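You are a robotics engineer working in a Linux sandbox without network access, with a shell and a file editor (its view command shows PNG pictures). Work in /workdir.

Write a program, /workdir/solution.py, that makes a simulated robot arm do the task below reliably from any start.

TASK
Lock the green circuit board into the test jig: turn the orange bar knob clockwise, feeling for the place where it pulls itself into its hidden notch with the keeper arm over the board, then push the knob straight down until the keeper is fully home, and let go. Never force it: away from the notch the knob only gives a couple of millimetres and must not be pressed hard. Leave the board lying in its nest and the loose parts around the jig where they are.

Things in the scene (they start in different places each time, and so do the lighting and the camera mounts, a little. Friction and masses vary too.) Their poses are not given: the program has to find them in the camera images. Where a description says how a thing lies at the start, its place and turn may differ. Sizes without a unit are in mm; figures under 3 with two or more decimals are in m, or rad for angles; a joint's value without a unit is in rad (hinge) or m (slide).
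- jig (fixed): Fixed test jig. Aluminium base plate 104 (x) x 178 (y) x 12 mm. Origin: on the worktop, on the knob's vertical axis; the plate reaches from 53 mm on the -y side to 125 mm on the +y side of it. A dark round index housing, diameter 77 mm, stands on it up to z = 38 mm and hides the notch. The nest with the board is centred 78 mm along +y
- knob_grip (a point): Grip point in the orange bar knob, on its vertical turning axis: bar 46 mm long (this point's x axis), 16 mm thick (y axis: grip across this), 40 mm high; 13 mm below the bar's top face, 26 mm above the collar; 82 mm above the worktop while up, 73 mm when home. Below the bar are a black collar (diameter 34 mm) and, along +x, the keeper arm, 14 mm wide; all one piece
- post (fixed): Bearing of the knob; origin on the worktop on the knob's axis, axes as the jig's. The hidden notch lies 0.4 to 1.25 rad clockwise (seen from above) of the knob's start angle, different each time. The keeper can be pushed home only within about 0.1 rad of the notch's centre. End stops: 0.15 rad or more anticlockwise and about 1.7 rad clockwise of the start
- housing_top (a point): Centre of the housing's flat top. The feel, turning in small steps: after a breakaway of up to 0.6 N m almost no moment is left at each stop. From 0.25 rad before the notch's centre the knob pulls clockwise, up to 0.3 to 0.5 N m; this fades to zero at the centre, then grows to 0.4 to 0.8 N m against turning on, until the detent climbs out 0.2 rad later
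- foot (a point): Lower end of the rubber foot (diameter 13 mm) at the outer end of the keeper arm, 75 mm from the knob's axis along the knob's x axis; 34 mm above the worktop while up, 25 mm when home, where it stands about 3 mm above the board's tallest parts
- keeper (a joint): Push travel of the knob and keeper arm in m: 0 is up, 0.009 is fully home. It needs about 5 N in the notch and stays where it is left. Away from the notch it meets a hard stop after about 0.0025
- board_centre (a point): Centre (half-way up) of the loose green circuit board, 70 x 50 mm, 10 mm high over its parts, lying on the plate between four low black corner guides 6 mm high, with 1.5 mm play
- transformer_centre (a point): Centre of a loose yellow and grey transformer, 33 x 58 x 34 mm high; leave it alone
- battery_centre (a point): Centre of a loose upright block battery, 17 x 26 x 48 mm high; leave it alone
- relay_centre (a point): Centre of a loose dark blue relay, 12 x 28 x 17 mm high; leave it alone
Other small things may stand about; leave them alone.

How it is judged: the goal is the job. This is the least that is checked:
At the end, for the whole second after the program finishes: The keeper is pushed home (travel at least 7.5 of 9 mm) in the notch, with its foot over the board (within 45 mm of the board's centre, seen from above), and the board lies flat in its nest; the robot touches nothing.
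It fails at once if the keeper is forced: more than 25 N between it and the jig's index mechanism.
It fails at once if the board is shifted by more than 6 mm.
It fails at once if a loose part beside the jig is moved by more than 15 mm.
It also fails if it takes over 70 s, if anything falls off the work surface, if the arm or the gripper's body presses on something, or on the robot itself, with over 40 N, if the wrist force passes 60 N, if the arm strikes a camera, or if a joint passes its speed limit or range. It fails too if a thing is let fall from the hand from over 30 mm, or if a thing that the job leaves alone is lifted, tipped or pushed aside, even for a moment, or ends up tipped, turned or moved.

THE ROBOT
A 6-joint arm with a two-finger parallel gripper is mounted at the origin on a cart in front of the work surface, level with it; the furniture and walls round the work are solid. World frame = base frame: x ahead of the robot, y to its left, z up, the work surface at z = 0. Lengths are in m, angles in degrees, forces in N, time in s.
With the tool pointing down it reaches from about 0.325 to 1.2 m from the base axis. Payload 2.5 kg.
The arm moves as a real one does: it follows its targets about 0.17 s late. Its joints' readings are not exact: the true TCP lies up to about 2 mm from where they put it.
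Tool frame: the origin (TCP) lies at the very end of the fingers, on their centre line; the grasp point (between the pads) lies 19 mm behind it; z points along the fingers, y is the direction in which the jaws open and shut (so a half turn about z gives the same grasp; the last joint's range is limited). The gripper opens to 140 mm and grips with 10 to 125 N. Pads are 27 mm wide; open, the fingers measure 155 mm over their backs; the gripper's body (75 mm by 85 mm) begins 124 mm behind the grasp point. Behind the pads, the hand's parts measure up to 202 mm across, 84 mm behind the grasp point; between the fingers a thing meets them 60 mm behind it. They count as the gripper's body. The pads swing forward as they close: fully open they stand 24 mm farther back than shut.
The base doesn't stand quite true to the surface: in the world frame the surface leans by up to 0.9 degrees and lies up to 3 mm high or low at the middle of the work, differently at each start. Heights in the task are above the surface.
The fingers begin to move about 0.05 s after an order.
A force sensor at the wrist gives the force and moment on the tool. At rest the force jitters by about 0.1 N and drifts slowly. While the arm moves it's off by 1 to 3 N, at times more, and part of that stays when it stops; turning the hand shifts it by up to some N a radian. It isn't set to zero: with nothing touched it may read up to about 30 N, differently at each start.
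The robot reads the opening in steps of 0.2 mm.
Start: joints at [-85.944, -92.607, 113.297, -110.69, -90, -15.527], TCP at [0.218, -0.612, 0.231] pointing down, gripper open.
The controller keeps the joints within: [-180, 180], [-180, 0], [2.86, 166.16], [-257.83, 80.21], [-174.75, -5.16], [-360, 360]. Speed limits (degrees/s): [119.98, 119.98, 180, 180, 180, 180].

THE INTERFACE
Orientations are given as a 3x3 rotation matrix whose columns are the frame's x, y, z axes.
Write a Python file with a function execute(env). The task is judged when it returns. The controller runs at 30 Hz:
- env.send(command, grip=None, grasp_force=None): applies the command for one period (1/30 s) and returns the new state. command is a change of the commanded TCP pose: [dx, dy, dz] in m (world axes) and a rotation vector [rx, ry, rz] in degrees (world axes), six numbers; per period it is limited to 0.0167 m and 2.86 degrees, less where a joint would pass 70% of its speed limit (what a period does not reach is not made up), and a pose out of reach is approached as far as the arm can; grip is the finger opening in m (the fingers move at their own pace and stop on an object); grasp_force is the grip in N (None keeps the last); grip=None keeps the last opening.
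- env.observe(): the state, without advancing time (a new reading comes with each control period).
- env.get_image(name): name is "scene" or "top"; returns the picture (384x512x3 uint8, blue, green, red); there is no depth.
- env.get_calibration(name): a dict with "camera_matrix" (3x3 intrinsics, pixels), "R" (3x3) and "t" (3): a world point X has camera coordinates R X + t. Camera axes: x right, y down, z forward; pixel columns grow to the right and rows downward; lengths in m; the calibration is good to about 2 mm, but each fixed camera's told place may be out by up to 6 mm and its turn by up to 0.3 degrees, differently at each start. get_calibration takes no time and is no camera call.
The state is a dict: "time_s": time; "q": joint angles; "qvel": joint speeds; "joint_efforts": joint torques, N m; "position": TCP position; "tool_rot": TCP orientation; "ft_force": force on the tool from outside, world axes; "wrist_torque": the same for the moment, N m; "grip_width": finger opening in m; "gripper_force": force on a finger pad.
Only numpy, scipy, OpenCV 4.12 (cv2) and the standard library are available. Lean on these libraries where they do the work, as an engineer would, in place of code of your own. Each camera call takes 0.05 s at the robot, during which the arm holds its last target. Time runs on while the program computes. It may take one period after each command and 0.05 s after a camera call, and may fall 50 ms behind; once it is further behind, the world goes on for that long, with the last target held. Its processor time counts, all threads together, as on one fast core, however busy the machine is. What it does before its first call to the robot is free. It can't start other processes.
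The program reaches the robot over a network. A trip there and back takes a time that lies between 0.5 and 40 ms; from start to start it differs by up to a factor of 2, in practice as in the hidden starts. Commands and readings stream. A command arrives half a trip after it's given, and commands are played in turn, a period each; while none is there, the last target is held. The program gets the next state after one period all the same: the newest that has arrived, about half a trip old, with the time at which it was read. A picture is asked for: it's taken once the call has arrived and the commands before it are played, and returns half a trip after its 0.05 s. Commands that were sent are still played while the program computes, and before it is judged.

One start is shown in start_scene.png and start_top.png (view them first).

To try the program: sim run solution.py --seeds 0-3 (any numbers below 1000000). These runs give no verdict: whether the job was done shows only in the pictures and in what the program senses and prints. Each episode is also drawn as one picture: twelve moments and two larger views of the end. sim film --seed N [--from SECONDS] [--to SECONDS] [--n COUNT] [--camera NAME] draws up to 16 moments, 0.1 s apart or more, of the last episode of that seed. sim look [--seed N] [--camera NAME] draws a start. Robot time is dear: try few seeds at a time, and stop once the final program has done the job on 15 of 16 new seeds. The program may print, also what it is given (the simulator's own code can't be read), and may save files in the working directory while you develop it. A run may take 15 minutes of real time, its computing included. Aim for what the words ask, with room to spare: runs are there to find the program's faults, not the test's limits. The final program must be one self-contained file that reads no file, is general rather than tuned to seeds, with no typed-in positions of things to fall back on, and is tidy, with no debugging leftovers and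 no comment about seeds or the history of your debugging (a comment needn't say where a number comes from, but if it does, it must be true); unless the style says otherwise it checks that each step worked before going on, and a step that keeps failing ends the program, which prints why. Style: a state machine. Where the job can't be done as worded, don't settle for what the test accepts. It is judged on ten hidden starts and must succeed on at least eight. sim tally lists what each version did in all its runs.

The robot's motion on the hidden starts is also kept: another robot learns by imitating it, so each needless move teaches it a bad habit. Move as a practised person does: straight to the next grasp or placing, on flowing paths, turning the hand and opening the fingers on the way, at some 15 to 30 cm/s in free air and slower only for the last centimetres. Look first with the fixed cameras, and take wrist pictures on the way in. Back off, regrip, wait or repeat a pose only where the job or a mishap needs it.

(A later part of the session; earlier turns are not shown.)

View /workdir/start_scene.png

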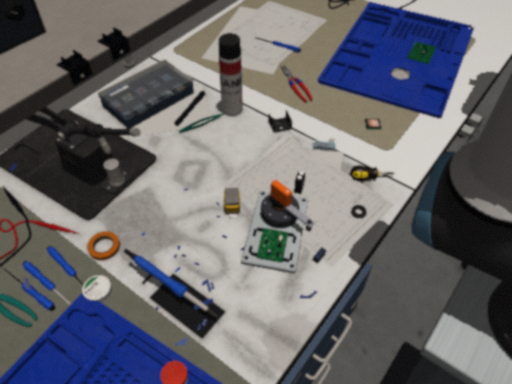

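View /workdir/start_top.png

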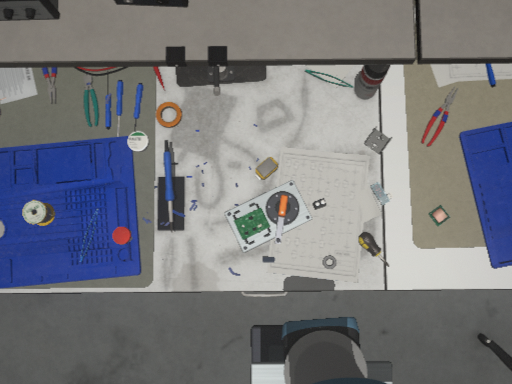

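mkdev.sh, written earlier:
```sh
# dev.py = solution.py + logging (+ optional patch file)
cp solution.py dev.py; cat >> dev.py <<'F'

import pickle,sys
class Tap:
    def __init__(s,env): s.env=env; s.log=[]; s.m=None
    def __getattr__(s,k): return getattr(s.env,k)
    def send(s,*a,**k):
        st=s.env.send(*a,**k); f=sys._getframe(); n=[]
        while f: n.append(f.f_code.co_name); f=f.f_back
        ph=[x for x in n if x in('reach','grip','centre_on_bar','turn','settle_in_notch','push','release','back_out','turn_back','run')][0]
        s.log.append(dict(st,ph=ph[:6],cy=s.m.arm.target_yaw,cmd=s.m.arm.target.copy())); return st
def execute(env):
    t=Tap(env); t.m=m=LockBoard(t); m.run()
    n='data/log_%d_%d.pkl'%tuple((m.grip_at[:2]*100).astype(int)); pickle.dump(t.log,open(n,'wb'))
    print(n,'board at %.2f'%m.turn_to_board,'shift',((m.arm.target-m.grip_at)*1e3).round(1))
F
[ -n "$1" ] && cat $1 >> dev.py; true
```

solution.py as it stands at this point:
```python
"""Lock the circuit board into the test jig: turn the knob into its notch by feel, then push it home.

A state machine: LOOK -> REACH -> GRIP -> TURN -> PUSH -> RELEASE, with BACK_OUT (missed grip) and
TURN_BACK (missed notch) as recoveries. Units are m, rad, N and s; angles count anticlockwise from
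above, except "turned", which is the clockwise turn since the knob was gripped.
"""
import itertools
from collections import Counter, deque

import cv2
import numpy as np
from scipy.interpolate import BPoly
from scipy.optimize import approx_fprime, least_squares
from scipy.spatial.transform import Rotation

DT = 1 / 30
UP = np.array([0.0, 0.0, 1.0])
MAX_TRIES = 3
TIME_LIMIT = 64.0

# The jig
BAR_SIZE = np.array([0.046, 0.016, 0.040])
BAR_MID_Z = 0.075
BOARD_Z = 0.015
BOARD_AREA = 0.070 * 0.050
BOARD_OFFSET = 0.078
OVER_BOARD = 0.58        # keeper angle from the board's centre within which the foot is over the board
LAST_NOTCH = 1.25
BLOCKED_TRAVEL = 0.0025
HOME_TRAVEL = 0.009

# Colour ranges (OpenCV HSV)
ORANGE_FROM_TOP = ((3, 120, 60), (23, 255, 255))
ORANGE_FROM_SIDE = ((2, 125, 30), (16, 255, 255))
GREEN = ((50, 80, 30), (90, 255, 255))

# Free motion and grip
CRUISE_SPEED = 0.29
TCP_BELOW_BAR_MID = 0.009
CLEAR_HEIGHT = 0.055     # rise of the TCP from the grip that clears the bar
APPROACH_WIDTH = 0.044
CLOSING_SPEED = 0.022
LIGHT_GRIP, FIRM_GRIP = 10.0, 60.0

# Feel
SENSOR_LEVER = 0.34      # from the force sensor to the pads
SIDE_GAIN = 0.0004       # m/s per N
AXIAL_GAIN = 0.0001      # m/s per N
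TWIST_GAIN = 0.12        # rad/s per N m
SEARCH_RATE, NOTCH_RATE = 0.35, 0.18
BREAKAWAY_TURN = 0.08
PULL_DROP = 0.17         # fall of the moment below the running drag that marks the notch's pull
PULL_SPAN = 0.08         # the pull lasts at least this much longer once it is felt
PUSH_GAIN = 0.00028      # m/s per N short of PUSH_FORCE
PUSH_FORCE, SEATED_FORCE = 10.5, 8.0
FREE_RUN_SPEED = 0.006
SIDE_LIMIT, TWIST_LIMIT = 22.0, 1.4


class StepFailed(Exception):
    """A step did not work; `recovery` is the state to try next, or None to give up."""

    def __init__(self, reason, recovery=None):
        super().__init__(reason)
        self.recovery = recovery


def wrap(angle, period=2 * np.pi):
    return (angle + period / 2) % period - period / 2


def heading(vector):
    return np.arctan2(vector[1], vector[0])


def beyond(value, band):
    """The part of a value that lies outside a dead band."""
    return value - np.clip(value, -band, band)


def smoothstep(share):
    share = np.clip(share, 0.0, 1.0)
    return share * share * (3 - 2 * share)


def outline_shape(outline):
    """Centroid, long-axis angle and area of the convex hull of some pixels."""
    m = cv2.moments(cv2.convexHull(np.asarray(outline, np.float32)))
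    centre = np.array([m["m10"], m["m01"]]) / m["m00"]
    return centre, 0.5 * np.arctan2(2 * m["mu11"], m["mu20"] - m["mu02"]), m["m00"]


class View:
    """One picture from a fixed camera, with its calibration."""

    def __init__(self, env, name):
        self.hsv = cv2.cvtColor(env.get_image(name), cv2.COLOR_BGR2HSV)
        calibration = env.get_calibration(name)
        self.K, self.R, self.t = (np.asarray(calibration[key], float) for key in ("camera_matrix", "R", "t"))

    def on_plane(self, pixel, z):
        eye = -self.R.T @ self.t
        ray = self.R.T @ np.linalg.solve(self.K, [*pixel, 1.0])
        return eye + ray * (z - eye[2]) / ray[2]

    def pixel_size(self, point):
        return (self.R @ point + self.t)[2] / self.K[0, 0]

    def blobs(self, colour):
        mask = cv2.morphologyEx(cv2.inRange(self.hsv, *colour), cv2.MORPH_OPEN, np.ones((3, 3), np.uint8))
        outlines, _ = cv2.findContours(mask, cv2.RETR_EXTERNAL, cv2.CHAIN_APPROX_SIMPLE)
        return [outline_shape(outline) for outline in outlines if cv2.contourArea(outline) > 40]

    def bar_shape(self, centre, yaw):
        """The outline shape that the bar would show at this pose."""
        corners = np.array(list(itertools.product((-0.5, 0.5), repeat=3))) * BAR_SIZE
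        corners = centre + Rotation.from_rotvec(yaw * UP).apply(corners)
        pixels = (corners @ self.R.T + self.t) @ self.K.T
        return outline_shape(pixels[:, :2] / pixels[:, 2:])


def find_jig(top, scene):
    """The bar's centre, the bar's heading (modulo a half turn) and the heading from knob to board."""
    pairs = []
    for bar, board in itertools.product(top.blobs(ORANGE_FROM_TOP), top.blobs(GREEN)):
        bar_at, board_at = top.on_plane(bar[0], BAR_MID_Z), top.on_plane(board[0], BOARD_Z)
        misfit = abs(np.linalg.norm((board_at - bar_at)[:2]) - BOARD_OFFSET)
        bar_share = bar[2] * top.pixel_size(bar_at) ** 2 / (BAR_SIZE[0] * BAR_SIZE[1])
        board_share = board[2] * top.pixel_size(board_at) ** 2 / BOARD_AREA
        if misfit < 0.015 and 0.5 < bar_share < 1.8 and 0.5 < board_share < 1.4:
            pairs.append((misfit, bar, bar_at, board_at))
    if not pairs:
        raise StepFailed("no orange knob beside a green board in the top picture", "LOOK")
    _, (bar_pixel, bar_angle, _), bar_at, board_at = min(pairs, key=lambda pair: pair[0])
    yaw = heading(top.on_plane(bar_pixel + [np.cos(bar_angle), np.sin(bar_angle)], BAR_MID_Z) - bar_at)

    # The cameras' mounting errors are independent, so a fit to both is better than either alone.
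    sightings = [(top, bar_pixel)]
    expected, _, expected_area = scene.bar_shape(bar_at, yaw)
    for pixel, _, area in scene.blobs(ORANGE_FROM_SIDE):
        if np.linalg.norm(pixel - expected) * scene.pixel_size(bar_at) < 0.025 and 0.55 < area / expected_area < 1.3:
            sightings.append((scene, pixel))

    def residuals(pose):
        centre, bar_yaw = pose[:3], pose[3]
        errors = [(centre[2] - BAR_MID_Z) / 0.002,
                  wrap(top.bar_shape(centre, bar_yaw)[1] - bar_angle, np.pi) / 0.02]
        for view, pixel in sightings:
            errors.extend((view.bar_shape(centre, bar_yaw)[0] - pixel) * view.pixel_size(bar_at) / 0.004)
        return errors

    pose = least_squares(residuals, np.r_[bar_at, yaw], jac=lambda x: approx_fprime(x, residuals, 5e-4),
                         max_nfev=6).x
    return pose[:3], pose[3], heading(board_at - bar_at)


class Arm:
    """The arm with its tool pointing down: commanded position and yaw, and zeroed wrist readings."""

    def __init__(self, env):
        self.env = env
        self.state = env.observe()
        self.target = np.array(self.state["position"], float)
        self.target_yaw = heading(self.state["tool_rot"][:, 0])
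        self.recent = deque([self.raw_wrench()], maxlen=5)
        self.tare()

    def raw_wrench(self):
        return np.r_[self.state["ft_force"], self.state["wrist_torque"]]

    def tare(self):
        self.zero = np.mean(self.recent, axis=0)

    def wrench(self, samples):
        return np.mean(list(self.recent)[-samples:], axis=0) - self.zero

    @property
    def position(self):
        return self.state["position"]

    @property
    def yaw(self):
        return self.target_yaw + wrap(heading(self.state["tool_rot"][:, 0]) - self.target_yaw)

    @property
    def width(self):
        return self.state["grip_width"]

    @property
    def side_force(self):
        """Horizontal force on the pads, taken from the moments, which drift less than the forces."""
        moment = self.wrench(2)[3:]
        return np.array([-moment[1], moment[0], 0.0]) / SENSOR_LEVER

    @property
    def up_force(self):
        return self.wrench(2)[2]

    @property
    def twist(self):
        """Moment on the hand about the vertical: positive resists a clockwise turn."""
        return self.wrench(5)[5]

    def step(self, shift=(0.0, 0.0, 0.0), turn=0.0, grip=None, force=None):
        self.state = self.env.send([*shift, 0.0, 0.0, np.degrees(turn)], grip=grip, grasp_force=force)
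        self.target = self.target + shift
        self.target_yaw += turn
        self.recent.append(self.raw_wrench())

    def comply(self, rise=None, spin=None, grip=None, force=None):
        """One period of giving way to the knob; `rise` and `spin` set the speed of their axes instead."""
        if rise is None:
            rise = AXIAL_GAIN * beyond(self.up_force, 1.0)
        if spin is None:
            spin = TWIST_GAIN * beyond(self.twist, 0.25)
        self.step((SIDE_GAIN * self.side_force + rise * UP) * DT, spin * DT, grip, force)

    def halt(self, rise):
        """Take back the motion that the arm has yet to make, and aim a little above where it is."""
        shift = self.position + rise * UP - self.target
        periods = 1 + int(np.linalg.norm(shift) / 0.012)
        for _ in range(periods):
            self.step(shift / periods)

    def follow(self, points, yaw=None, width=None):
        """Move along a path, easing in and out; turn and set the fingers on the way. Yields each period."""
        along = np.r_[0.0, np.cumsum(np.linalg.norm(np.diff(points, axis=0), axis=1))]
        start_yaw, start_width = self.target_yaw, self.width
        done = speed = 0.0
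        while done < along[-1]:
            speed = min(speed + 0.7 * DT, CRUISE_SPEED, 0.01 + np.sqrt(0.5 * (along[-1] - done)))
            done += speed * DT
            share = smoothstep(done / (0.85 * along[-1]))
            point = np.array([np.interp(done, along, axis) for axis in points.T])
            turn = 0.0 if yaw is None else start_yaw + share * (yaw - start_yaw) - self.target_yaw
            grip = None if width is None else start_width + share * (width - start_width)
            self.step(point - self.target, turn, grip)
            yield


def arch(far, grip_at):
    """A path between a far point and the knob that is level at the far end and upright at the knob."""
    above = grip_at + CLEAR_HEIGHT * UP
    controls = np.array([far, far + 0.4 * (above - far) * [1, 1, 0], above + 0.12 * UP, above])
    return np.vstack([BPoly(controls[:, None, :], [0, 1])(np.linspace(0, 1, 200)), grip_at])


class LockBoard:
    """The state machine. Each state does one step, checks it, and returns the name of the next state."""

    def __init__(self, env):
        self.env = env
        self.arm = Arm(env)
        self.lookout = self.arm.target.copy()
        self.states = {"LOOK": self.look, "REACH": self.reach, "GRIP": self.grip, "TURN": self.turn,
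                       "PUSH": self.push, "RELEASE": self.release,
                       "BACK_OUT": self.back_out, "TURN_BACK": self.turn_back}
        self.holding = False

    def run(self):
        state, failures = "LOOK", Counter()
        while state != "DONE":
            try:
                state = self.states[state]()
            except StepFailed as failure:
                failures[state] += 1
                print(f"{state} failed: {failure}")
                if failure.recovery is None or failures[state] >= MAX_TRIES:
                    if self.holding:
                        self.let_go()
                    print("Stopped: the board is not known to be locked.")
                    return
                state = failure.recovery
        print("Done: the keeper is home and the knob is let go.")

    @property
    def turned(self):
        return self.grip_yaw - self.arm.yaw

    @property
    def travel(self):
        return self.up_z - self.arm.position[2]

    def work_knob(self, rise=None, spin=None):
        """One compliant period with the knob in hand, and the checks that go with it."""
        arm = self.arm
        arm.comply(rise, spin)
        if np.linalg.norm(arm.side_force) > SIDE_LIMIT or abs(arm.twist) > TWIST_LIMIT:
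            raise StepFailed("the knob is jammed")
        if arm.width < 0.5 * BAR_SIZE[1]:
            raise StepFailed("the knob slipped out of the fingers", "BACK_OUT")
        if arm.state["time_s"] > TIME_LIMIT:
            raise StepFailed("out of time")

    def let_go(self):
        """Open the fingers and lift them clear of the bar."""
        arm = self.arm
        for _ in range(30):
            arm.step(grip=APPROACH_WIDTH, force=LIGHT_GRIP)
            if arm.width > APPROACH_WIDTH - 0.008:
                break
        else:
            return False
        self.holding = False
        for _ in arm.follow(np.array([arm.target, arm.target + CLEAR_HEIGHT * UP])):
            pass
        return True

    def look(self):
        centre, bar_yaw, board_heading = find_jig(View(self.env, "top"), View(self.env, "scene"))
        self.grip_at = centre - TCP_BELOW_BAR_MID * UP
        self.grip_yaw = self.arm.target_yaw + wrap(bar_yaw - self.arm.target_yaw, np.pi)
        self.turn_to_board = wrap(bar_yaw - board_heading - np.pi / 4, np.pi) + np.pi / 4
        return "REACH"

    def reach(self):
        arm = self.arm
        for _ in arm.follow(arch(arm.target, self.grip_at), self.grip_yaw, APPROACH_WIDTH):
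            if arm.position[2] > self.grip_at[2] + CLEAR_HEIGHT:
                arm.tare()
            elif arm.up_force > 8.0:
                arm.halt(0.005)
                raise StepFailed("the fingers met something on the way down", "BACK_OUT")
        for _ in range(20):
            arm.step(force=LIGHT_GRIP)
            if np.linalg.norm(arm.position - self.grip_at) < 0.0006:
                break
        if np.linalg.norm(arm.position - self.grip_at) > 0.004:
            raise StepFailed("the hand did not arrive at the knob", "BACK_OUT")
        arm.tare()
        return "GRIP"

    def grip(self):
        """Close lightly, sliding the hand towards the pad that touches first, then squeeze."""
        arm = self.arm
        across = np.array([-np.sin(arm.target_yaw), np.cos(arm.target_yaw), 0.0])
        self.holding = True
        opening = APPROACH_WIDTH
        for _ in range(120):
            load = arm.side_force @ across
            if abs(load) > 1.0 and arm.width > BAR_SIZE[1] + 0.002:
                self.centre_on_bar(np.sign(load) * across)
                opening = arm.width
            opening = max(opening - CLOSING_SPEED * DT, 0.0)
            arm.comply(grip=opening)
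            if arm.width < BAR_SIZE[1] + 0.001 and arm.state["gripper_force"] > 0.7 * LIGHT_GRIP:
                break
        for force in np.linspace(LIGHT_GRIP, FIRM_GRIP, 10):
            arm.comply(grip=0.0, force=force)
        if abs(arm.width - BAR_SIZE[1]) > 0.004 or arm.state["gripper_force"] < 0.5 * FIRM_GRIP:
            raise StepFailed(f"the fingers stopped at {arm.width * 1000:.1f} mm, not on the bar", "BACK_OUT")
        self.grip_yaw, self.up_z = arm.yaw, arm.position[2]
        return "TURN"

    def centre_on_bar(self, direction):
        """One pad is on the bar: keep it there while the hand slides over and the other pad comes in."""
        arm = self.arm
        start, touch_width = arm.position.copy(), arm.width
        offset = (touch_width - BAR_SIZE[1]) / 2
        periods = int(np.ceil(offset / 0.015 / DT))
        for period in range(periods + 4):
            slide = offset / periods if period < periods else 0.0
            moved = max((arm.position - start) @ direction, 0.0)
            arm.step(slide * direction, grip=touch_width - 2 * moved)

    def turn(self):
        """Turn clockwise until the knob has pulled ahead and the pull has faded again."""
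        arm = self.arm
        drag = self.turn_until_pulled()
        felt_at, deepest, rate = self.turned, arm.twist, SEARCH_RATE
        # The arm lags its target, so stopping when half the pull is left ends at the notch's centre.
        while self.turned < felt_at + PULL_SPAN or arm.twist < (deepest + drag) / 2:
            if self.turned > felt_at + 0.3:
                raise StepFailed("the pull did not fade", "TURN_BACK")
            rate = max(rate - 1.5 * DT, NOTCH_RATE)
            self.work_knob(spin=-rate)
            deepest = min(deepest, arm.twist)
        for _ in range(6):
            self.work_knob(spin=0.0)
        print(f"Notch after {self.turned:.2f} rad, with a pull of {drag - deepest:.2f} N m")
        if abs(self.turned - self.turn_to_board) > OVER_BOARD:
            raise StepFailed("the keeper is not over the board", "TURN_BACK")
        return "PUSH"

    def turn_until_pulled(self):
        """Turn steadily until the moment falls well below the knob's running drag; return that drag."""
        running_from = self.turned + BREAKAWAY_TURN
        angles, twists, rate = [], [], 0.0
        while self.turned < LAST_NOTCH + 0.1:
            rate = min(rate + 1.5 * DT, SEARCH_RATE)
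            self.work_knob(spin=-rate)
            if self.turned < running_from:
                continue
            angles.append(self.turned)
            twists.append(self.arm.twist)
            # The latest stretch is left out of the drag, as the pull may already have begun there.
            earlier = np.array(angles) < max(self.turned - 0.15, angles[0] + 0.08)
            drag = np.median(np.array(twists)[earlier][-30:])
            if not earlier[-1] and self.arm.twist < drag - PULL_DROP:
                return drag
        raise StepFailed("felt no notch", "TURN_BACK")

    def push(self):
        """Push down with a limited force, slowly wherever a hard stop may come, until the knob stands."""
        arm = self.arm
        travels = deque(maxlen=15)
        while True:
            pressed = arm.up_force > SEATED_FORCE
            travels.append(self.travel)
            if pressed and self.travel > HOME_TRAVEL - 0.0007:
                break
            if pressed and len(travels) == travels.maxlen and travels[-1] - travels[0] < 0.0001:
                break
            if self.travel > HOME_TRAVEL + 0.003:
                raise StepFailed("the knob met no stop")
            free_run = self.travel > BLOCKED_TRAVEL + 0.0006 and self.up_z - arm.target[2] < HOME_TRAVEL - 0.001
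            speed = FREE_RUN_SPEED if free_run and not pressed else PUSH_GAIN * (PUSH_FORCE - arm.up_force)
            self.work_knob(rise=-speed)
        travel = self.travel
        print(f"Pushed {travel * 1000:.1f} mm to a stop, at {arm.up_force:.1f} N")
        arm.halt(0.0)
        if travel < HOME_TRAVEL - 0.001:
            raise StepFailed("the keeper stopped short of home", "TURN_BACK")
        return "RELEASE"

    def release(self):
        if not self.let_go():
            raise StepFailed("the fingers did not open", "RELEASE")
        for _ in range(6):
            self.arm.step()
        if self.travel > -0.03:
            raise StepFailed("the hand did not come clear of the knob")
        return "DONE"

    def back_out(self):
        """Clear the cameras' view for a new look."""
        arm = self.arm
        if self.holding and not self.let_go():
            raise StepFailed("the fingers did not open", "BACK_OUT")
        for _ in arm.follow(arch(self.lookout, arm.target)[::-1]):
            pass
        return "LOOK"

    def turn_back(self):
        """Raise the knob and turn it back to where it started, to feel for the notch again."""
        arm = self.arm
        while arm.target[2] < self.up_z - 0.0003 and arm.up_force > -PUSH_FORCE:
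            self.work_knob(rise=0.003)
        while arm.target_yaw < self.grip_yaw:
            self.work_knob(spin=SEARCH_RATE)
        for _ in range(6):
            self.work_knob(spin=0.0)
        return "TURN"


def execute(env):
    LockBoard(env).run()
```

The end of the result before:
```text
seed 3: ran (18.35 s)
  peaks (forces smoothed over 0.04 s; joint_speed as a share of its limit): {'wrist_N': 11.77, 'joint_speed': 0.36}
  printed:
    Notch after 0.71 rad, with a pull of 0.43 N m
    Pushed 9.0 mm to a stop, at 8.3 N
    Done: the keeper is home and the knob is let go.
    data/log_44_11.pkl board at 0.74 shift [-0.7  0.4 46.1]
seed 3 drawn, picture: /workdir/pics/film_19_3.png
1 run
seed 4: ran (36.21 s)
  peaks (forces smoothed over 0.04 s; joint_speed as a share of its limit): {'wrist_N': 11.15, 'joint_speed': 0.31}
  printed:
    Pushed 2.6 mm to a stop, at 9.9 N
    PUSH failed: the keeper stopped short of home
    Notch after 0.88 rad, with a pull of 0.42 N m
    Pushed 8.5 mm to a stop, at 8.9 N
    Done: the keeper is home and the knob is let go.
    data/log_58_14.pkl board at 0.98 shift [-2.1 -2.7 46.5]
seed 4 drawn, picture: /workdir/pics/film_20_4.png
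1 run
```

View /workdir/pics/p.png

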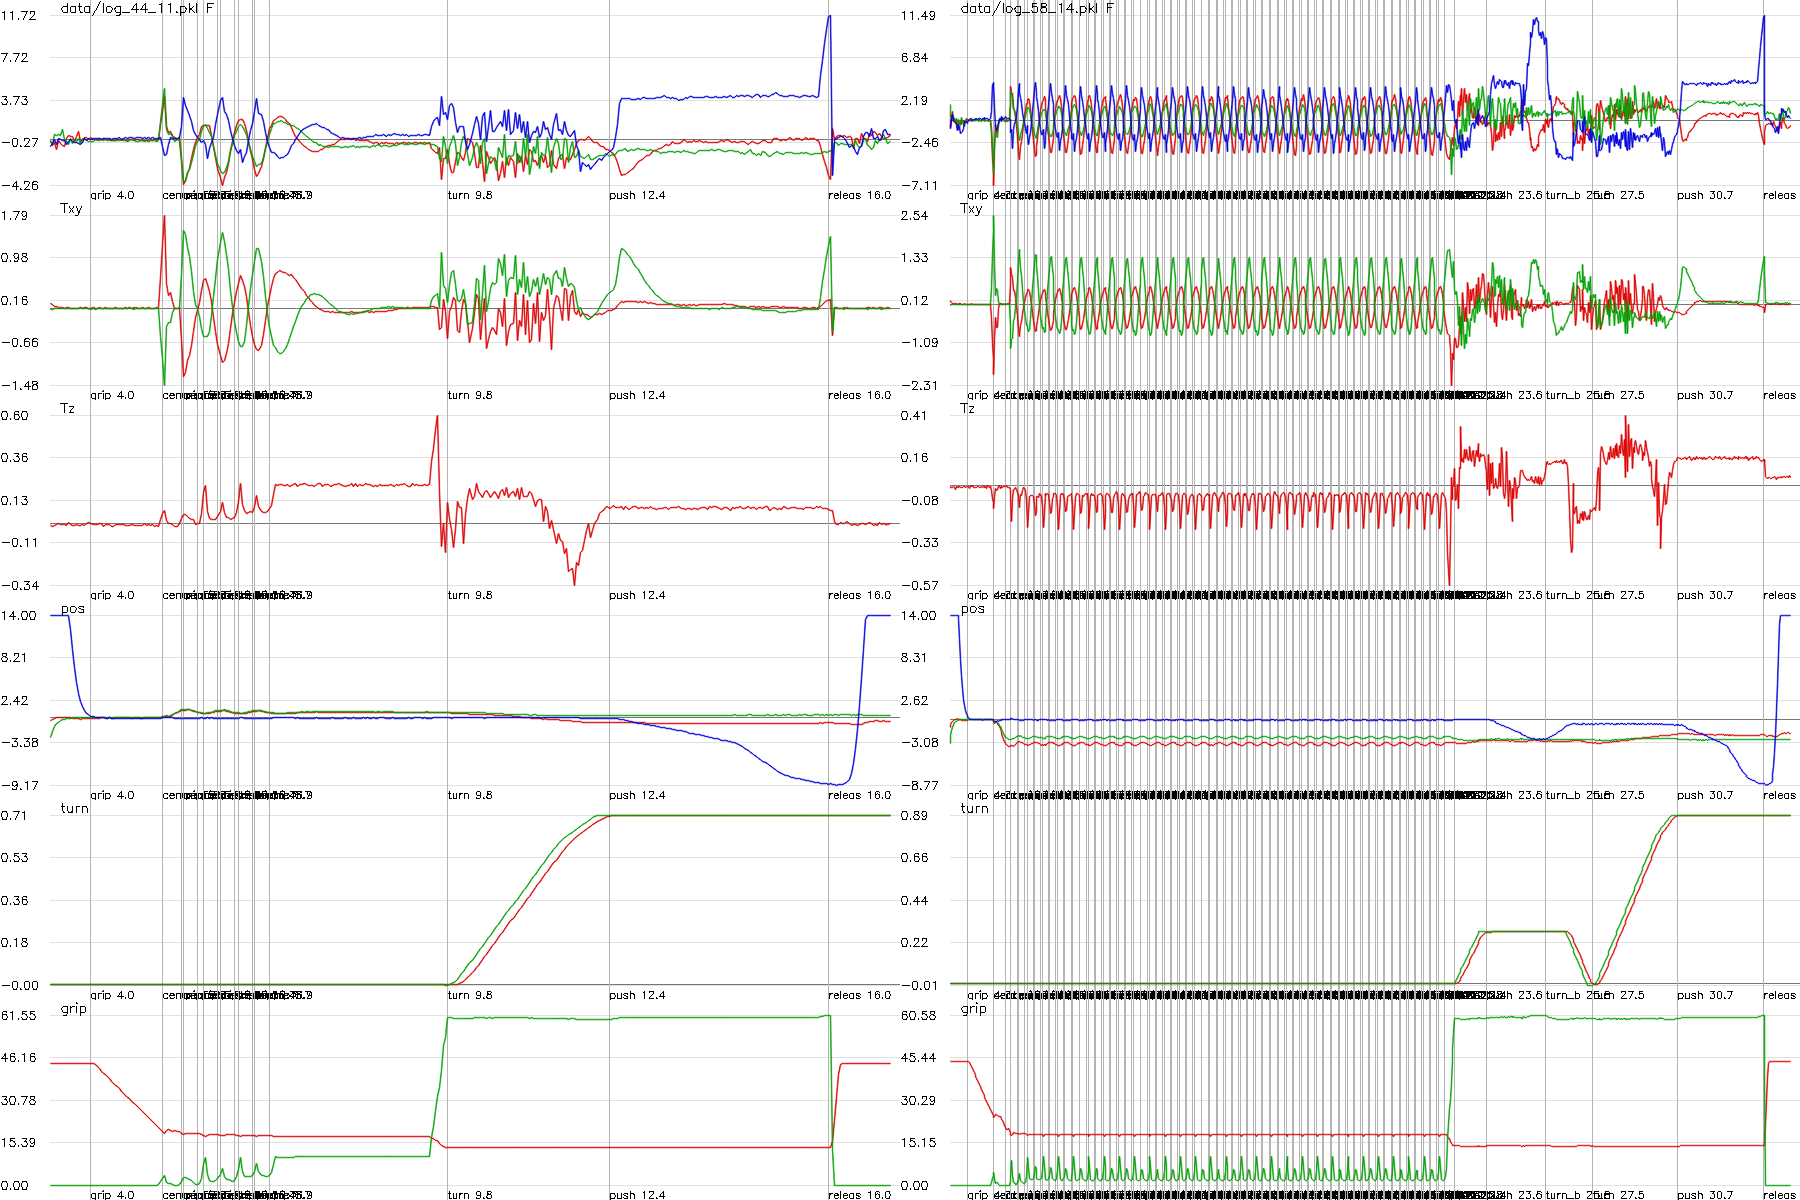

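```bash
cd /workdir; cat > t2.py <<'E'
import pickle,glob
from solution import *
class E:
    def __init__(s,d): s.d=d
    def get_image(s,n): return s.d[n]
    def get_calibration(s,n): return s.d[n+'_c']
for f in sorted(glob.glob('data/s*.pkl')):
    d=pickle.load(open(f,'rb')); top=View(E(d),'top'); c,y,b=find_jig(top,View(E(d),'scene'))
    px,ang,_=top.bar_shape(c,y)
    bl=min(top.blobs(ORANGE_FROM_TOP),key=lambda b:np.linalg.norm(b[0]-px)); u,v=bl[0].round().astype(int)
    im=d['top'][v-16:v+17,u-16:u+17].astype(np.float32); w=im[...,2]-im[...,0]; out=[]
    for lo,hi in((.2,.6),(.3,.7),(.4,.8)):
        m=cv2.moments(np.clip((w/w.max()-lo)/(hi-lo),0,1)); a=.5*np.arctan2(2*m['mu11'],m['mu20']-m['mu02'])
        p=np.array([u,v],float); out.append(np.degrees(wrap(heading(top.on_plane(p+[np.cos(a),np.sin(a)],.095)-top.on_plane(p,.095)),np.pi)))
    print(f,'%.1f'%np.degrees(wrap(y,np.pi)),np.round(out,1))
E
python3 t2.py
```

```text
data/s000.pkl -60.5 [-61.9 -62.4 -63. ]
data/s001.pkl -18.6 [-19.1 -19.4 -19.4]
data/s002.pkl -55.8 [-55.6 -55.9 -56.1]
data/s003.pkl -42.3 [-37.7 -37.4 -37.4]
data/s004.pkl -57.4 [-58.3 -58.7 -59. ]
data/s005.pkl -50.6 [-50.  -50.1 -50.4]
data/s006.pkl -48.7 [-46.6 -46.8 -46.4]
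data/s007.pkl -42.5 [-45.7 -46.1 -46.1]
data/s008.pkl -15.5 [-16.8 -16.8 -16.8]
data/s009.pkl -27.4 [-27.2 -27.5 -27.6]
data/s010.pkl -54.5 [-54.4 -54.8 -55.3]
data/s011.pkl -58.4 [-59.3 -59.6 -60.1]
```

```bash
cd /workdir; python3 - <<'E'
s=open('solution.py').read()
def rep(a,b):
    global s
    assert s.count(a)==1,a
    s=s.replace(a,b)
def block(a,b,new):
    global s
    i=s.index(a); j=s.index(b,i); s=s[:i]+new+s[j:]
block("def outline_shape","class View",'''def outline_shape(outline):
    """Centroid and area of the convex hull of some pixels."""
    m = cv2.moments(cv2.convexHull(np.asarray(outline, np.float32)))
    return np.array([m["m10"], m["m01"]]) / m["m00"], m["m00"]


''')
rep("        self.hsv = cv2.cvtColor(env.get_image(name), cv2.COLOR_BGR2HSV)\n","""        self.image = env.get_image(name)
        self.hsv = cv2.cvtColor(self.image, cv2.COLOR_BGR2HSV)
""")
rep("    def bar_shape(",'''    def bar_heading(self, pixel):
        """World heading of the long axis of the orange patch round a pixel, for a view from above."""
        patch = cv2.getRectSubPix(self.image, (33, 33), tuple(map(float, pixel.round()))).astype(np.float32)
        orange = patch[..., 2] - patch[..., 0]
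        m = cv2.moments(np.clip((orange / orange.max() - 0.3) / 0.4, 0.0, 1.0))
        angle = 0.5 * np.arctan2(2 * m["mu11"], m["mu20"] - m["mu02"])
        ahead = pixel + [np.cos(angle), np.sin(angle)]
        return heading(self.on_plane(ahead, BAR_MID_Z) - self.on_plane(pixel, BAR_MID_Z))

    def bar_shape(''')
rep("bar[2] * top","bar[1] * top"); rep("board[2] * top","board[1] * top")
block("    _, (bar_pixel, bar_angle","\n    # The cameras'","""    _, (bar_pixel, _), bar_at, board_at = min(pairs, key=lambda pair: pair[0])
    yaw = top.bar_heading(bar_pixel)
""")
rep("expected, _, expected_area","expected, expected_area"); rep("for pixel, _, area in","for pixel, area in")
block("    def residuals(pose)","\n\nclass Arm",'''    def residuals(centre):
        errors = [(centre[2] - BAR_MID_Z) / 0.002]
        for view, pixel in sightings:
            errors.extend((view.bar_shape(centre, yaw)[0] - pixel) * view.pixel_size(bar_at) / 0.004)
        return errors

    fit = least_squares(residuals, bar_at, jac=lambda x: approx_fprime(x, residuals, 5e-4), max_nfev=6)
    return fit.x, yaw, heading(board_at - bar_at)
''')
block("        opening = APPROACH_WIDTH\n","        for force in np.linspace",'''        opening, centred = APPROACH_WIDTH, False
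        while opening > BAR_SIZE[1] - 0.003:
            load = arm.side_force @ across
            if not centred and abs(load) > 1.0 and arm.width > BAR_SIZE[1] + 0.003:
                self.centre_on_bar(np.sign(load) * across)
                opening, centred = arm.width, True
            opening -= CLOSING_SPEED * DT
            arm.comply(grip=opening)
''')
rep("PUSH_GAIN = 0.00028","PUSH_GAIN = 0.00032")
rep("if travel < HOME_TRAVEL - 0.001:","if travel < HOME_TRAVEL - 0.0015:")
rep("    \"\"\"Close lightly, sliding the hand towards the pad that touches first, then squeeze.","    \"\"\"Close lightly, centre the hand on the bar if one pad touches early, then squeeze.")
open('solution.py','w').write(s)
E
rm data/log*; sh mkdev.sh; sim run dev.py --seeds 3,7 || sim run dev.py --seeds 3;  python3 plot.py data/log*
```

View /workdir/pics/p.png

```text
seed 3: ran (14.25 s)
  peaks (forces smoothed over 0.04 s; joint_speed as a share of its limit): {'wrist_N': 13.05, 'joint_speed': 0.36}
  printed:
    Notch after 0.77 rad, with a pull of 0.45 N m
    Pushed 9.1 mm to a stop, at 8.9 N
    Done: the keeper is home and the knob is let go.
    data/log_44_11.pkl board at 0.82 shift [-0.7  0.4 46.1]
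seed 7: ran (15.04 s)
  peaks (forces smoothed over 0.04 s; joint_speed as a share of its limit): {'wrist_N': 11.69, 'joint_speed': 0.33}
  printed:
    Notch after 0.91 rad, with a pull of 0.38 N m
    Pushed 9.1 mm to a stop, at 8.2 N
    Done: the keeper is home and the knob is let go.
    data/log_54_17.pkl board at 0.99 shift [ 0.2  0.3 46.1]
seed 3 drawn, picture: /workdir/pics/film_22_3.png
seed 7 drawn, picture: /workdir/pics/film_22_7.png
2 run
```

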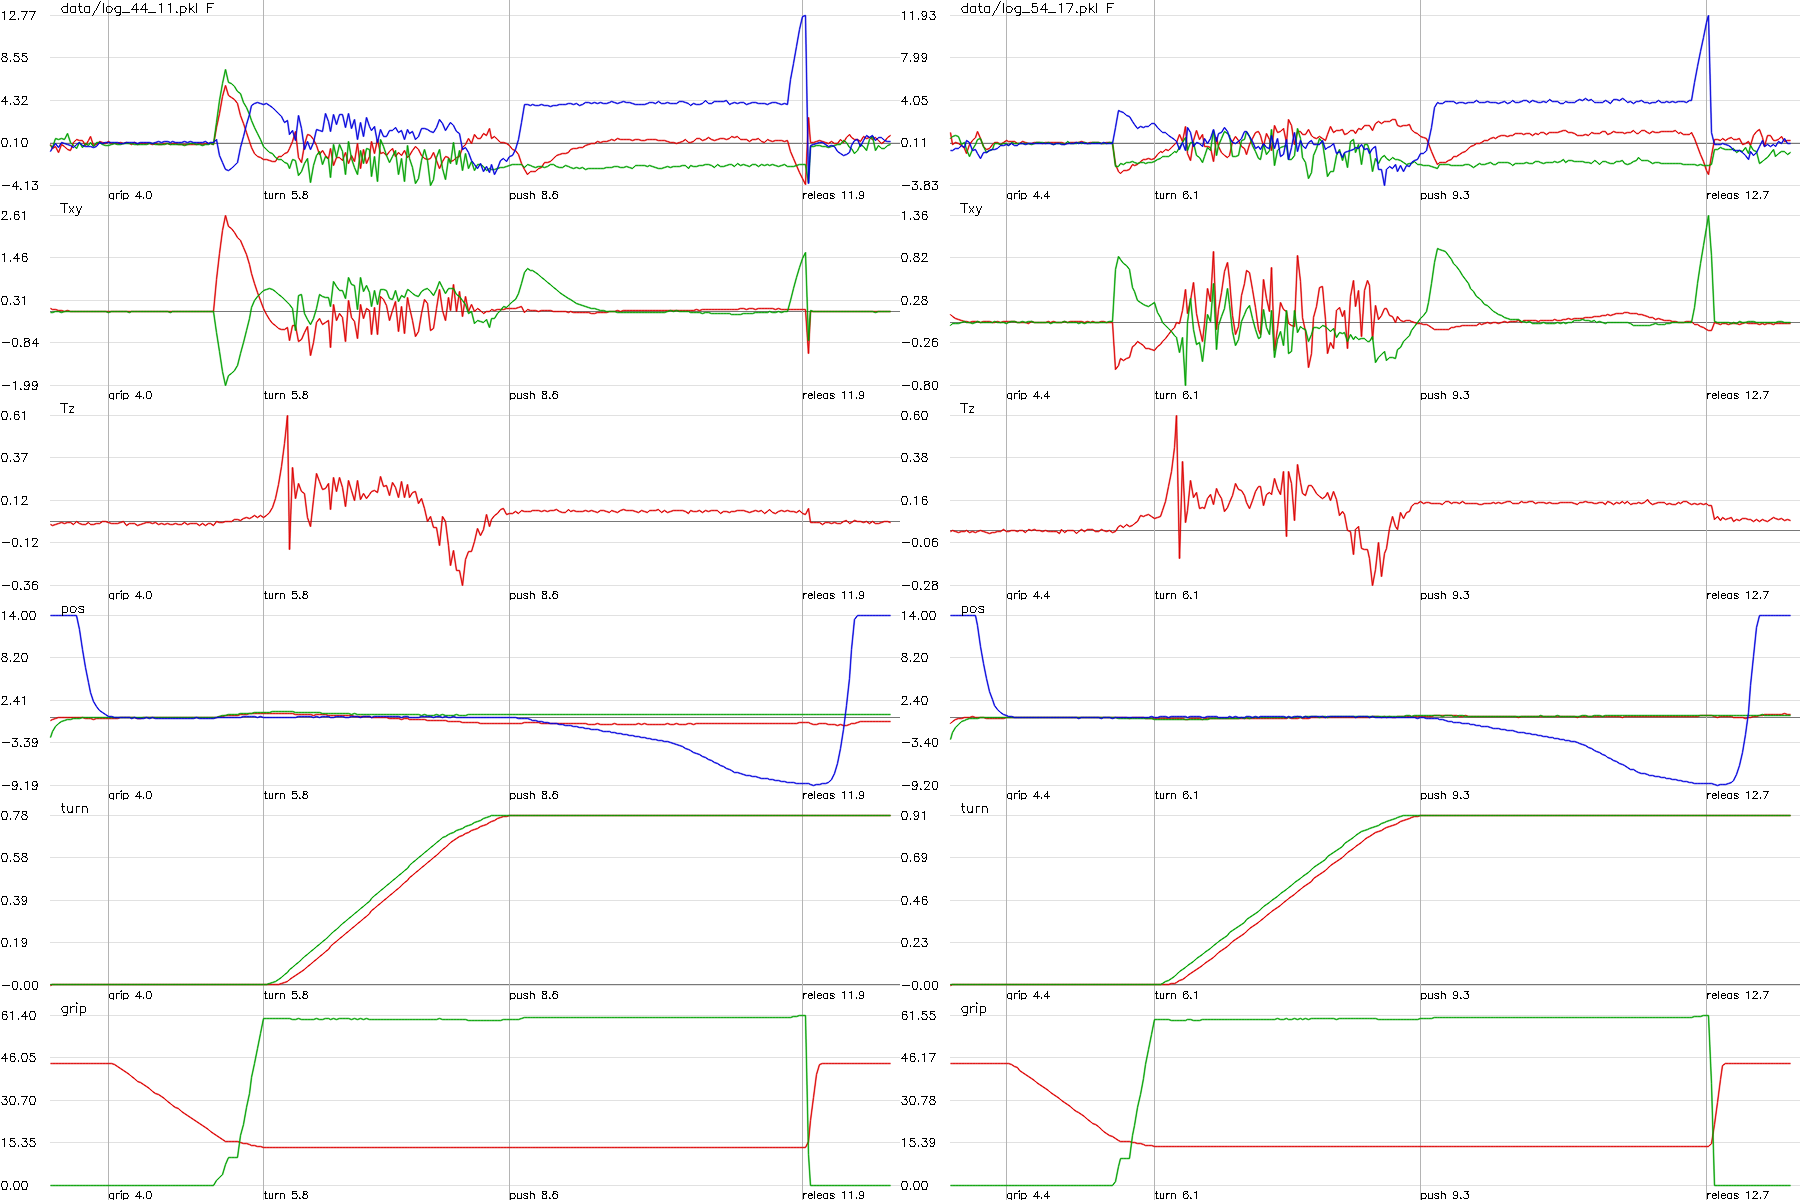

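```bash
cd /workdir; python3 - <<'E'
s=open('solution.py').read()
def rep(a,b):
    global s
    assert s.count(a)==1,a
    s=s.replace(a,b)
rep("arm.width > BAR_SIZE[1] + 0.003","arm.width > BAR_SIZE[1] + 0.002")
rep("arm.halt(0.0)\n","arm.halt(-0.0002)  # a little pressure is kept, so that the opening pads cannot lift the knob\n")
rep("and aim a little above where it is.","and aim `rise` above where it is.")
open('solution.py','w').write(s)
E
cat > fault.py <<'E'
# injected: first grasp in the air, second 9 mm off; afterwards regrip and measure the travel left
_fj=find_jig; N=[0]
def find_jig(a,b):
    c,y,h=_fj(a,b); N[0]+=1
    return (c+[0,0,.045],y,h) if N[0]==1 else (c+[.007,.006,0],y,h)
_r=LockBoard.release
def release(self):
    a=self.arm; p=a.target.copy(); r=_r(self)
    for _ in a.follow(np.array([a.target,p])): pass
    for _ in range(12): a.step()
    a.tare(); self.grip(); z=a.position[2]
    while a.up_force<8: a.comply(rise=-.001)
    print('travel left %.2f mm'%((z-a.position[2])*1e3)); self.let_go(); return r
LockBoard.release=release
E
sh mkdev.sh fault.py; sim run dev.py --seeds 5
```

```text
seed 5: ran (29.69 s)
  peaks (forces smoothed over 0.04 s; joint_speed as a share of its limit): {'wrist_N': 12.4, 'joint_speed': 0.31}
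  printed:
    GRIP failed: the fingers stopped at 0.0 mm, not on the bar
    Notch after 1.01 rad, with a pull of 0.52 N m
    Pushed 8.9 mm to a stop, at 9.5 N
    travel left 0.05 mm
    Done: the keeper is home and the knob is let go.
    data/log_55_9.pkl board at 0.88 shift [-7.4 -6.2 45.6]
seed 5 drawn, picture: /workdir/pics/film_23_5.png
1 run
```

```bash
cd /workdir; sim run solution.py --seeds 100-107
```

```bash
cd /workdir; sed -n 1,60p solution.py; sed -n '/^class LockBoard/,$p' solution.py
```

```text
seed 100: ran (15.12 s)
  peaks (forces smoothed over 0.04 s; joint_speed as a share of its limit): {'wrist_N': 11.83, 'joint_speed': 0.31}
  printed:
    Notch after 0.91 rad, with a pull of 0.64 N m
    Pushed 9.0 mm to a stop, at 8.2 N
    Done: the keeper is home and the knob is let go.
seed 101: ran (15.01 s)
  peaks (forces smoothed over 0.04 s; joint_speed as a share of its limit): {'wrist_N': 13.22, 'joint_speed': 0.33}
  printed:
    Notch after 0.97 rad, with a pull of 0.20 N m
    Pushed 8.8 mm to a stop, at 8.4 N
    Done: the keeper is home and the knob is let go.
seed 102: ran (14.64 s)
  peaks (forces smoothed over 0.04 s; joint_speed as a share of its limit): {'wrist_N': 12.48, 'joint_speed': 0.3}
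  printed:
    Notch after 0.81 rad, with a pull of 0.37 N m
    Pushed 8.9 mm to a stop, at 9.3 N
    Done: the keeper is home and the knob is let go.
seed 103: ran (14.63 s)
  peaks (forces smoothed over 0.04 s; joint_speed as a share of its limit): {'wrist_N': 11.37, 'joint_speed': 0.3}
  printed:
    Notch after 0.80 rad, with a pull of 0.52 N m
    Pushed 9.0 mm to a stop, at 8.0 N
    Done: the keeper is home and the knob is let go.
seed 104: ran (14.47 s)
  peaks (forces smoothed over 0.04 s; joint_speed as a share of its limit): {'wrist_N': 13.73, 'joint_speed': 0.35}
  printed:
    Notch after 0.73 rad, with a pull of 0.53 N m
    Pushed 9.1 mm to a stop, at 9.4 N
    Done: the keeper is home and the knob is let go.
seed 105: ran (14.71 s)
  peaks (forces smoothed over 0.04 s; joint_speed as a share of its limit): {'wrist_N': 11.84, 'joint_speed': 0.33}
  printed:
    Notch after 0.66 rad, with a pull of 0.39 N m
    Pushed 8.9 mm to a stop, at 8.1 N
    Done: the keeper is home and the knob is let go.
seed 106: ran (14.13 s)
  peaks (forces smoothed over 0.04 s; joint_speed as a share of its limit): {'wrist_N': 11.39, 'joint_speed': 0.31}
  printed:
    Notch after 0.58 rad, with a pull of 0.43 N m
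    Pushed 9.1 mm to a stop, at 8.7 N
    Done: the keeper is home and the knob is let go.
seed 107: ran (15.33 s)
  peaks (forces smoothed over 0.04 s; joint_speed as a share of its limit): {'wrist_N': 13.04, 'joint_speed': 0.36}
  printed:
    Notch after 1.01 rad, with a pull of 0.38 N m
    Pushed 9.1 mm to a stop, at 8.5 N
    Done: the keeper is home and the knob is let go.
seed 100 drawn, picture: /workdir/pics/film_31_100.png
seed 101 drawn, picture: /workdir/pics/film_31_101.png
seed 102 drawn, picture: /workdir/pics/film_31_102.png
seed 103 drawn, picture: /workdir/pics/film_31_103.png
seed 104 drawn, picture: /workdir/pics/film_31_104.png
seed 105 drawn, picture: /workdir/pics/film_31_105.png
seed 106 drawn, picture: /workdir/pics/film_31_106.png
seed 107 drawn, picture: /workdir/pics/film_31_107.png
8 run
```

```text
"""Lock the circuit board into the test jig: turn the knob into its notch by feel, then push it home.

A state machine: LOOK -> REACH -> GRIP -> TURN -> PUSH -> RELEASE, with BACK_OUT (missed grip) and
TURN_BACK (missed notch) as recoveries. Units are m, rad, N and s; angles count anticlockwise from
above, except "turned", which is the clockwise turn since the knob was gripped.
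"""
import itertools
from collections import Counter, deque

import cv2
import numpy as np
from scipy.interpolate import BPoly
from scipy.optimize import approx_fprime, least_squares
from scipy.spatial.transform import Rotation

DT = 1 / 30
UP = np.array([0.0, 0.0, 1.0])
MAX_TRIES = 3
TIME_LIMIT = 64.0

# The jig
BAR_SIZE = np.array([0.046, 0.016, 0.040])
BAR_MID_Z = 0.075
BOARD_Z = 0.015
BOARD_AREA = 0.070 * 0.050
BOARD_OFFSET = 0.078
OVER_BOARD = 0.58        # keeper angle from the board's centre within which the foot is over the board
LAST_NOTCH = 1.25
BLOCKED_TRAVEL = 0.0025
HOME_TRAVEL = 0.009

# Colour ranges (OpenCV HSV)
ORANGE_FROM_TOP = ((3, 120, 60), (23, 255, 255))
ORANGE_FROM_SIDE = ((2, 125, 30), (16, 255, 255))
GREEN = ((50, 80, 30), (90, 255, 255))

# Free motion and grip
CRUISE_SPEED = 0.29
TCP_BELOW_BAR_MID = 0.009
CLEAR_HEIGHT = 0.055     # rise of the TCP from the grip that clears the bar
APPROACH_WIDTH = 0.044
CLOSING_SPEED = 0.022
LIGHT_GRIP, FIRM_GRIP = 10.0, 60.0

# Feel
SENSOR_LEVER = 0.34      # from the force sensor to the pads
SIDE_GAIN = 0.0004       # m/s per N
AXIAL_GAIN = 0.0001      # m/s per N
TWIST_GAIN = 0.12        # rad/s per N m
SEARCH_RATE, NOTCH_RATE = 0.35, 0.18
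BREAKAWAY_TURN = 0.08
PULL_DROP = 0.17         # fall of the moment below the running drag that marks the notch's pull
PULL_SPAN = 0.08         # the pull lasts at least this much longer once it is felt
PUSH_GAIN = 0.00032      # m/s per N short of PUSH_FORCE
PUSH_FORCE, SEATED_FORCE = 10.5, 8.0
FREE_RUN_SPEED = 0.006
SIDE_LIMIT, TWIST_LIMIT = 22.0, 1.4


class StepFailed(Exception):
class LockBoard:
    """The state machine. Each state does one step, checks it, and returns the name of the next state."""

    def __init__(self, env):
        self.env = env
        self.arm = Arm(env)
        self.lookout = self.arm.target.copy()
        self.states = {"LOOK": self.look, "REACH": self.reach, "GRIP": self.grip, "TURN": self.turn,
                       "PUSH": self.push, "RELEASE": self.release,
                       "BACK_OUT": self.back_out, "TURN_BACK": self.turn_back}
        self.holding = False

    def run(self):
        state, failures = "LOOK", Counter()
        while state != "DONE":
            try:
                state = self.states[state]()
            except StepFailed as failure:
                failures[state] += 1
                print(f"{state} failed: {failure}")
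                if failure.recovery is None or failures[state] >= MAX_TRIES:
                    if self.holding:
                        self.let_go()
                    print("Stopped: the board is not known to be locked.")
                    return
                state = failure.recovery
        print("Done: the keeper is home and the knob is let go.")

    @property
    def turned(self):
        return self.grip_yaw - self.arm.yaw

    @property
    def travel(self):
        return self.up_z - self.arm.position[2]

    def work_knob(self, rise=None, spin=None):
        """One compliant period with the knob in hand, and the checks that go with it."""
        arm = self.arm
        arm.comply(rise, spin)
        if np.linalg.norm(arm.side_force) > SIDE_LIMIT or abs(arm.twist) > TWIST_LIMIT:
            raise StepFailed("the knob is jammed")
        if arm.width < 0.5 * BAR_SIZE[1]:
            raise StepFailed("the knob slipped out of the fingers", "BACK_OUT")
        if arm.state["time_s"] > TIME_LIMIT:
            raise StepFailed("out of time")

    def let_go(self):
        """Open the fingers and lift them clear of the bar."""
        arm = self.arm
        for _ in range(30):
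            arm.step(grip=APPROACH_WIDTH, force=LIGHT_GRIP)
            if arm.width > APPROACH_WIDTH - 0.008:
                break
        else:
            return False
        self.holding = False
        for _ in arm.follow(np.array([arm.target, arm.target + CLEAR_HEIGHT * UP])):
            pass
        return True

    def look(self):
        centre, bar_yaw, board_heading = find_jig(View(self.env, "top"), View(self.env, "scene"))
        self.grip_at = centre - TCP_BELOW_BAR_MID * UP
        self.grip_yaw = self.arm.target_yaw + wrap(bar_yaw - self.arm.target_yaw, np.pi)
        self.turn_to_board = wrap(bar_yaw - board_heading - np.pi / 4, np.pi) + np.pi / 4
        return "REACH"

    def reach(self):
        arm = self.arm
        for _ in arm.follow(arch(arm.target, self.grip_at), self.grip_yaw, APPROACH_WIDTH):
            if arm.position[2] > self.grip_at[2] + CLEAR_HEIGHT:
                arm.tare()
            elif arm.up_force > 8.0:
                arm.halt(0.005)
                raise StepFailed("the fingers met something on the way down", "BACK_OUT")
        for _ in range(20):
            arm.step(force=LIGHT_GRIP)
            if np.linalg.norm(arm.position - self.grip_at) < 0.0006:
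                break
        if np.linalg.norm(arm.position - self.grip_at) > 0.004:
            raise StepFailed("the hand did not arrive at the knob", "BACK_OUT")
        arm.tare()
        return "GRIP"

    def grip(self):
        """Close lightly, centre the hand on the bar if one pad touches early, then squeeze."""
        arm = self.arm
        across = np.array([-np.sin(arm.target_yaw), np.cos(arm.target_yaw), 0.0])
        self.holding = True
        opening, centred = APPROACH_WIDTH, False
        while opening > BAR_SIZE[1] - 0.003:
            load = arm.side_force @ across
            if not centred and abs(load) > 1.0 and arm.width > BAR_SIZE[1] + 0.002:
                self.centre_on_bar(np.sign(load) * across)
                opening, centred = arm.width, True
            opening -= CLOSING_SPEED * DT
            arm.comply(grip=opening)
        for force in np.linspace(LIGHT_GRIP, FIRM_GRIP, 10):
            arm.comply(grip=0.0, force=force)
        if abs(arm.width - BAR_SIZE[1]) > 0.004 or arm.state["gripper_force"] < 0.5 * FIRM_GRIP:
            raise StepFailed(f"the fingers stopped at {arm.width * 1000:.1f} mm, not on the bar", "BACK_OUT")
        self.grip_yaw, self.up_z = arm.yaw, arm.position[2]
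        return "TURN"

    def centre_on_bar(self, direction):
        """One pad is on the bar: keep it there while the hand slides over and the other pad comes in."""
        arm = self.arm
        start, touch_width = arm.position.copy(), arm.width
        offset = (touch_width - BAR_SIZE[1]) / 2
        periods = int(np.ceil(offset / 0.015 / DT))
        for period in range(periods + 4):
            slide = offset / periods if period < periods else 0.0
            moved = max((arm.position - start) @ direction, 0.0)
            arm.step(slide * direction, grip=touch_width - 2 * moved)

    def turn(self):
        """Turn clockwise until the knob has pulled ahead and the pull has faded again."""
        arm = self.arm
        drag = self.turn_until_pulled()
        felt_at, deepest, rate = self.turned, arm.twist, SEARCH_RATE
        # The arm lags its target, so stopping when half the pull is left ends at the notch's centre.
        while self.turned < felt_at + PULL_SPAN or arm.twist < (deepest + drag) / 2:
            if self.turned > felt_at + 0.3:
                raise StepFailed("the pull did not fade", "TURN_BACK")
            rate = max(rate - 1.5 * DT, NOTCH_RATE)
            self.work_knob(spin=-rate)
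            deepest = min(deepest, arm.twist)
        for _ in range(6):
            self.work_knob(spin=0.0)
        print(f"Notch after {self.turned:.2f} rad, with a pull of {drag - deepest:.2f} N m")
        if abs(self.turned - self.turn_to_board) > OVER_BOARD:
            raise StepFailed("the keeper is not over the board", "TURN_BACK")
        return "PUSH"

    def turn_until_pulled(self):
        """Turn steadily until the moment falls well below the knob's running drag; return that drag."""
        running_from = self.turned + BREAKAWAY_TURN
        angles, twists, rate = [], [], 0.0
        while self.turned < LAST_NOTCH + 0.1:
            rate = min(rate + 1.5 * DT, SEARCH_RATE)
            self.work_knob(spin=-rate)
            if self.turned < running_from:
                continue
            angles.append(self.turned)
            twists.append(self.arm.twist)
            # The latest stretch is left out of the drag, as the pull may already have begun there.
            earlier = np.array(angles) < max(self.turned - 0.15, angles[0] + 0.08)
            drag = np.median(np.array(twists)[earlier][-30:])
            if not earlier[-1] and self.arm.twist < drag - PULL_DROP:
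                return drag
        raise StepFailed("felt no notch", "TURN_BACK")

    def push(self):
        """Push down with a limited force, slowly wherever a hard stop may come, until the knob stands."""
        arm = self.arm
        travels = deque(maxlen=15)
        while True:
            pressed = arm.up_force > SEATED_FORCE
            travels.append(self.travel)
            if pressed and self.travel > HOME_TRAVEL - 0.0007:
                break
            if pressed and len(travels) == travels.maxlen and travels[-1] - travels[0] < 0.0001:
                break
            if self.travel > HOME_TRAVEL + 0.003:
                raise StepFailed("the knob met no stop")
            free_run = self.travel > BLOCKED_TRAVEL + 0.0006 and self.up_z - arm.target[2] < HOME_TRAVEL - 0.001
            speed = FREE_RUN_SPEED if free_run and not pressed else PUSH_GAIN * (PUSH_FORCE - arm.up_force)
            self.work_knob(rise=-speed)
        travel = self.travel
        print(f"Pushed {travel * 1000:.1f} mm to a stop, at {arm.up_force:.1f} N")
        arm.halt(-0.0002)  # a little pressure is kept, so that the opening pads cannot lift the knob
        if travel < HOME_TRAVEL - 0.0015:
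            raise StepFailed("the keeper stopped short of home", "TURN_BACK")
        return "RELEASE"

    def release(self):
        if not self.let_go():
            raise StepFailed("the fingers did not open", "RELEASE")
        for _ in range(6):
            self.arm.step()
        if self.travel > -0.03:
            raise StepFailed("the hand did not come clear of the knob")
        return "DONE"

    def back_out(self):
        """Clear the cameras' view for a new look."""
        arm = self.arm
        if self.holding and not self.let_go():
            raise StepFailed("the fingers did not open", "BACK_OUT")
        for _ in arm.follow(arch(self.lookout, arm.target)[::-1]):
            pass
        return "LOOK"

    def turn_back(self):
        """Raise the knob and turn it back to where it started, to feel for the notch again."""
        arm = self.arm
        while arm.target[2] < self.up_z - 0.0003 and arm.up_force > -PUSH_FORCE:
            self.work_knob(rise=0.003)
        while arm.target_yaw < self.grip_yaw:
            self.work_knob(spin=SEARCH_RATE)
        for _ in range(6):
            self.work_knob(spin=0.0)
        return "TURN"


def execute(env):
    LockBoard(env).run()
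```

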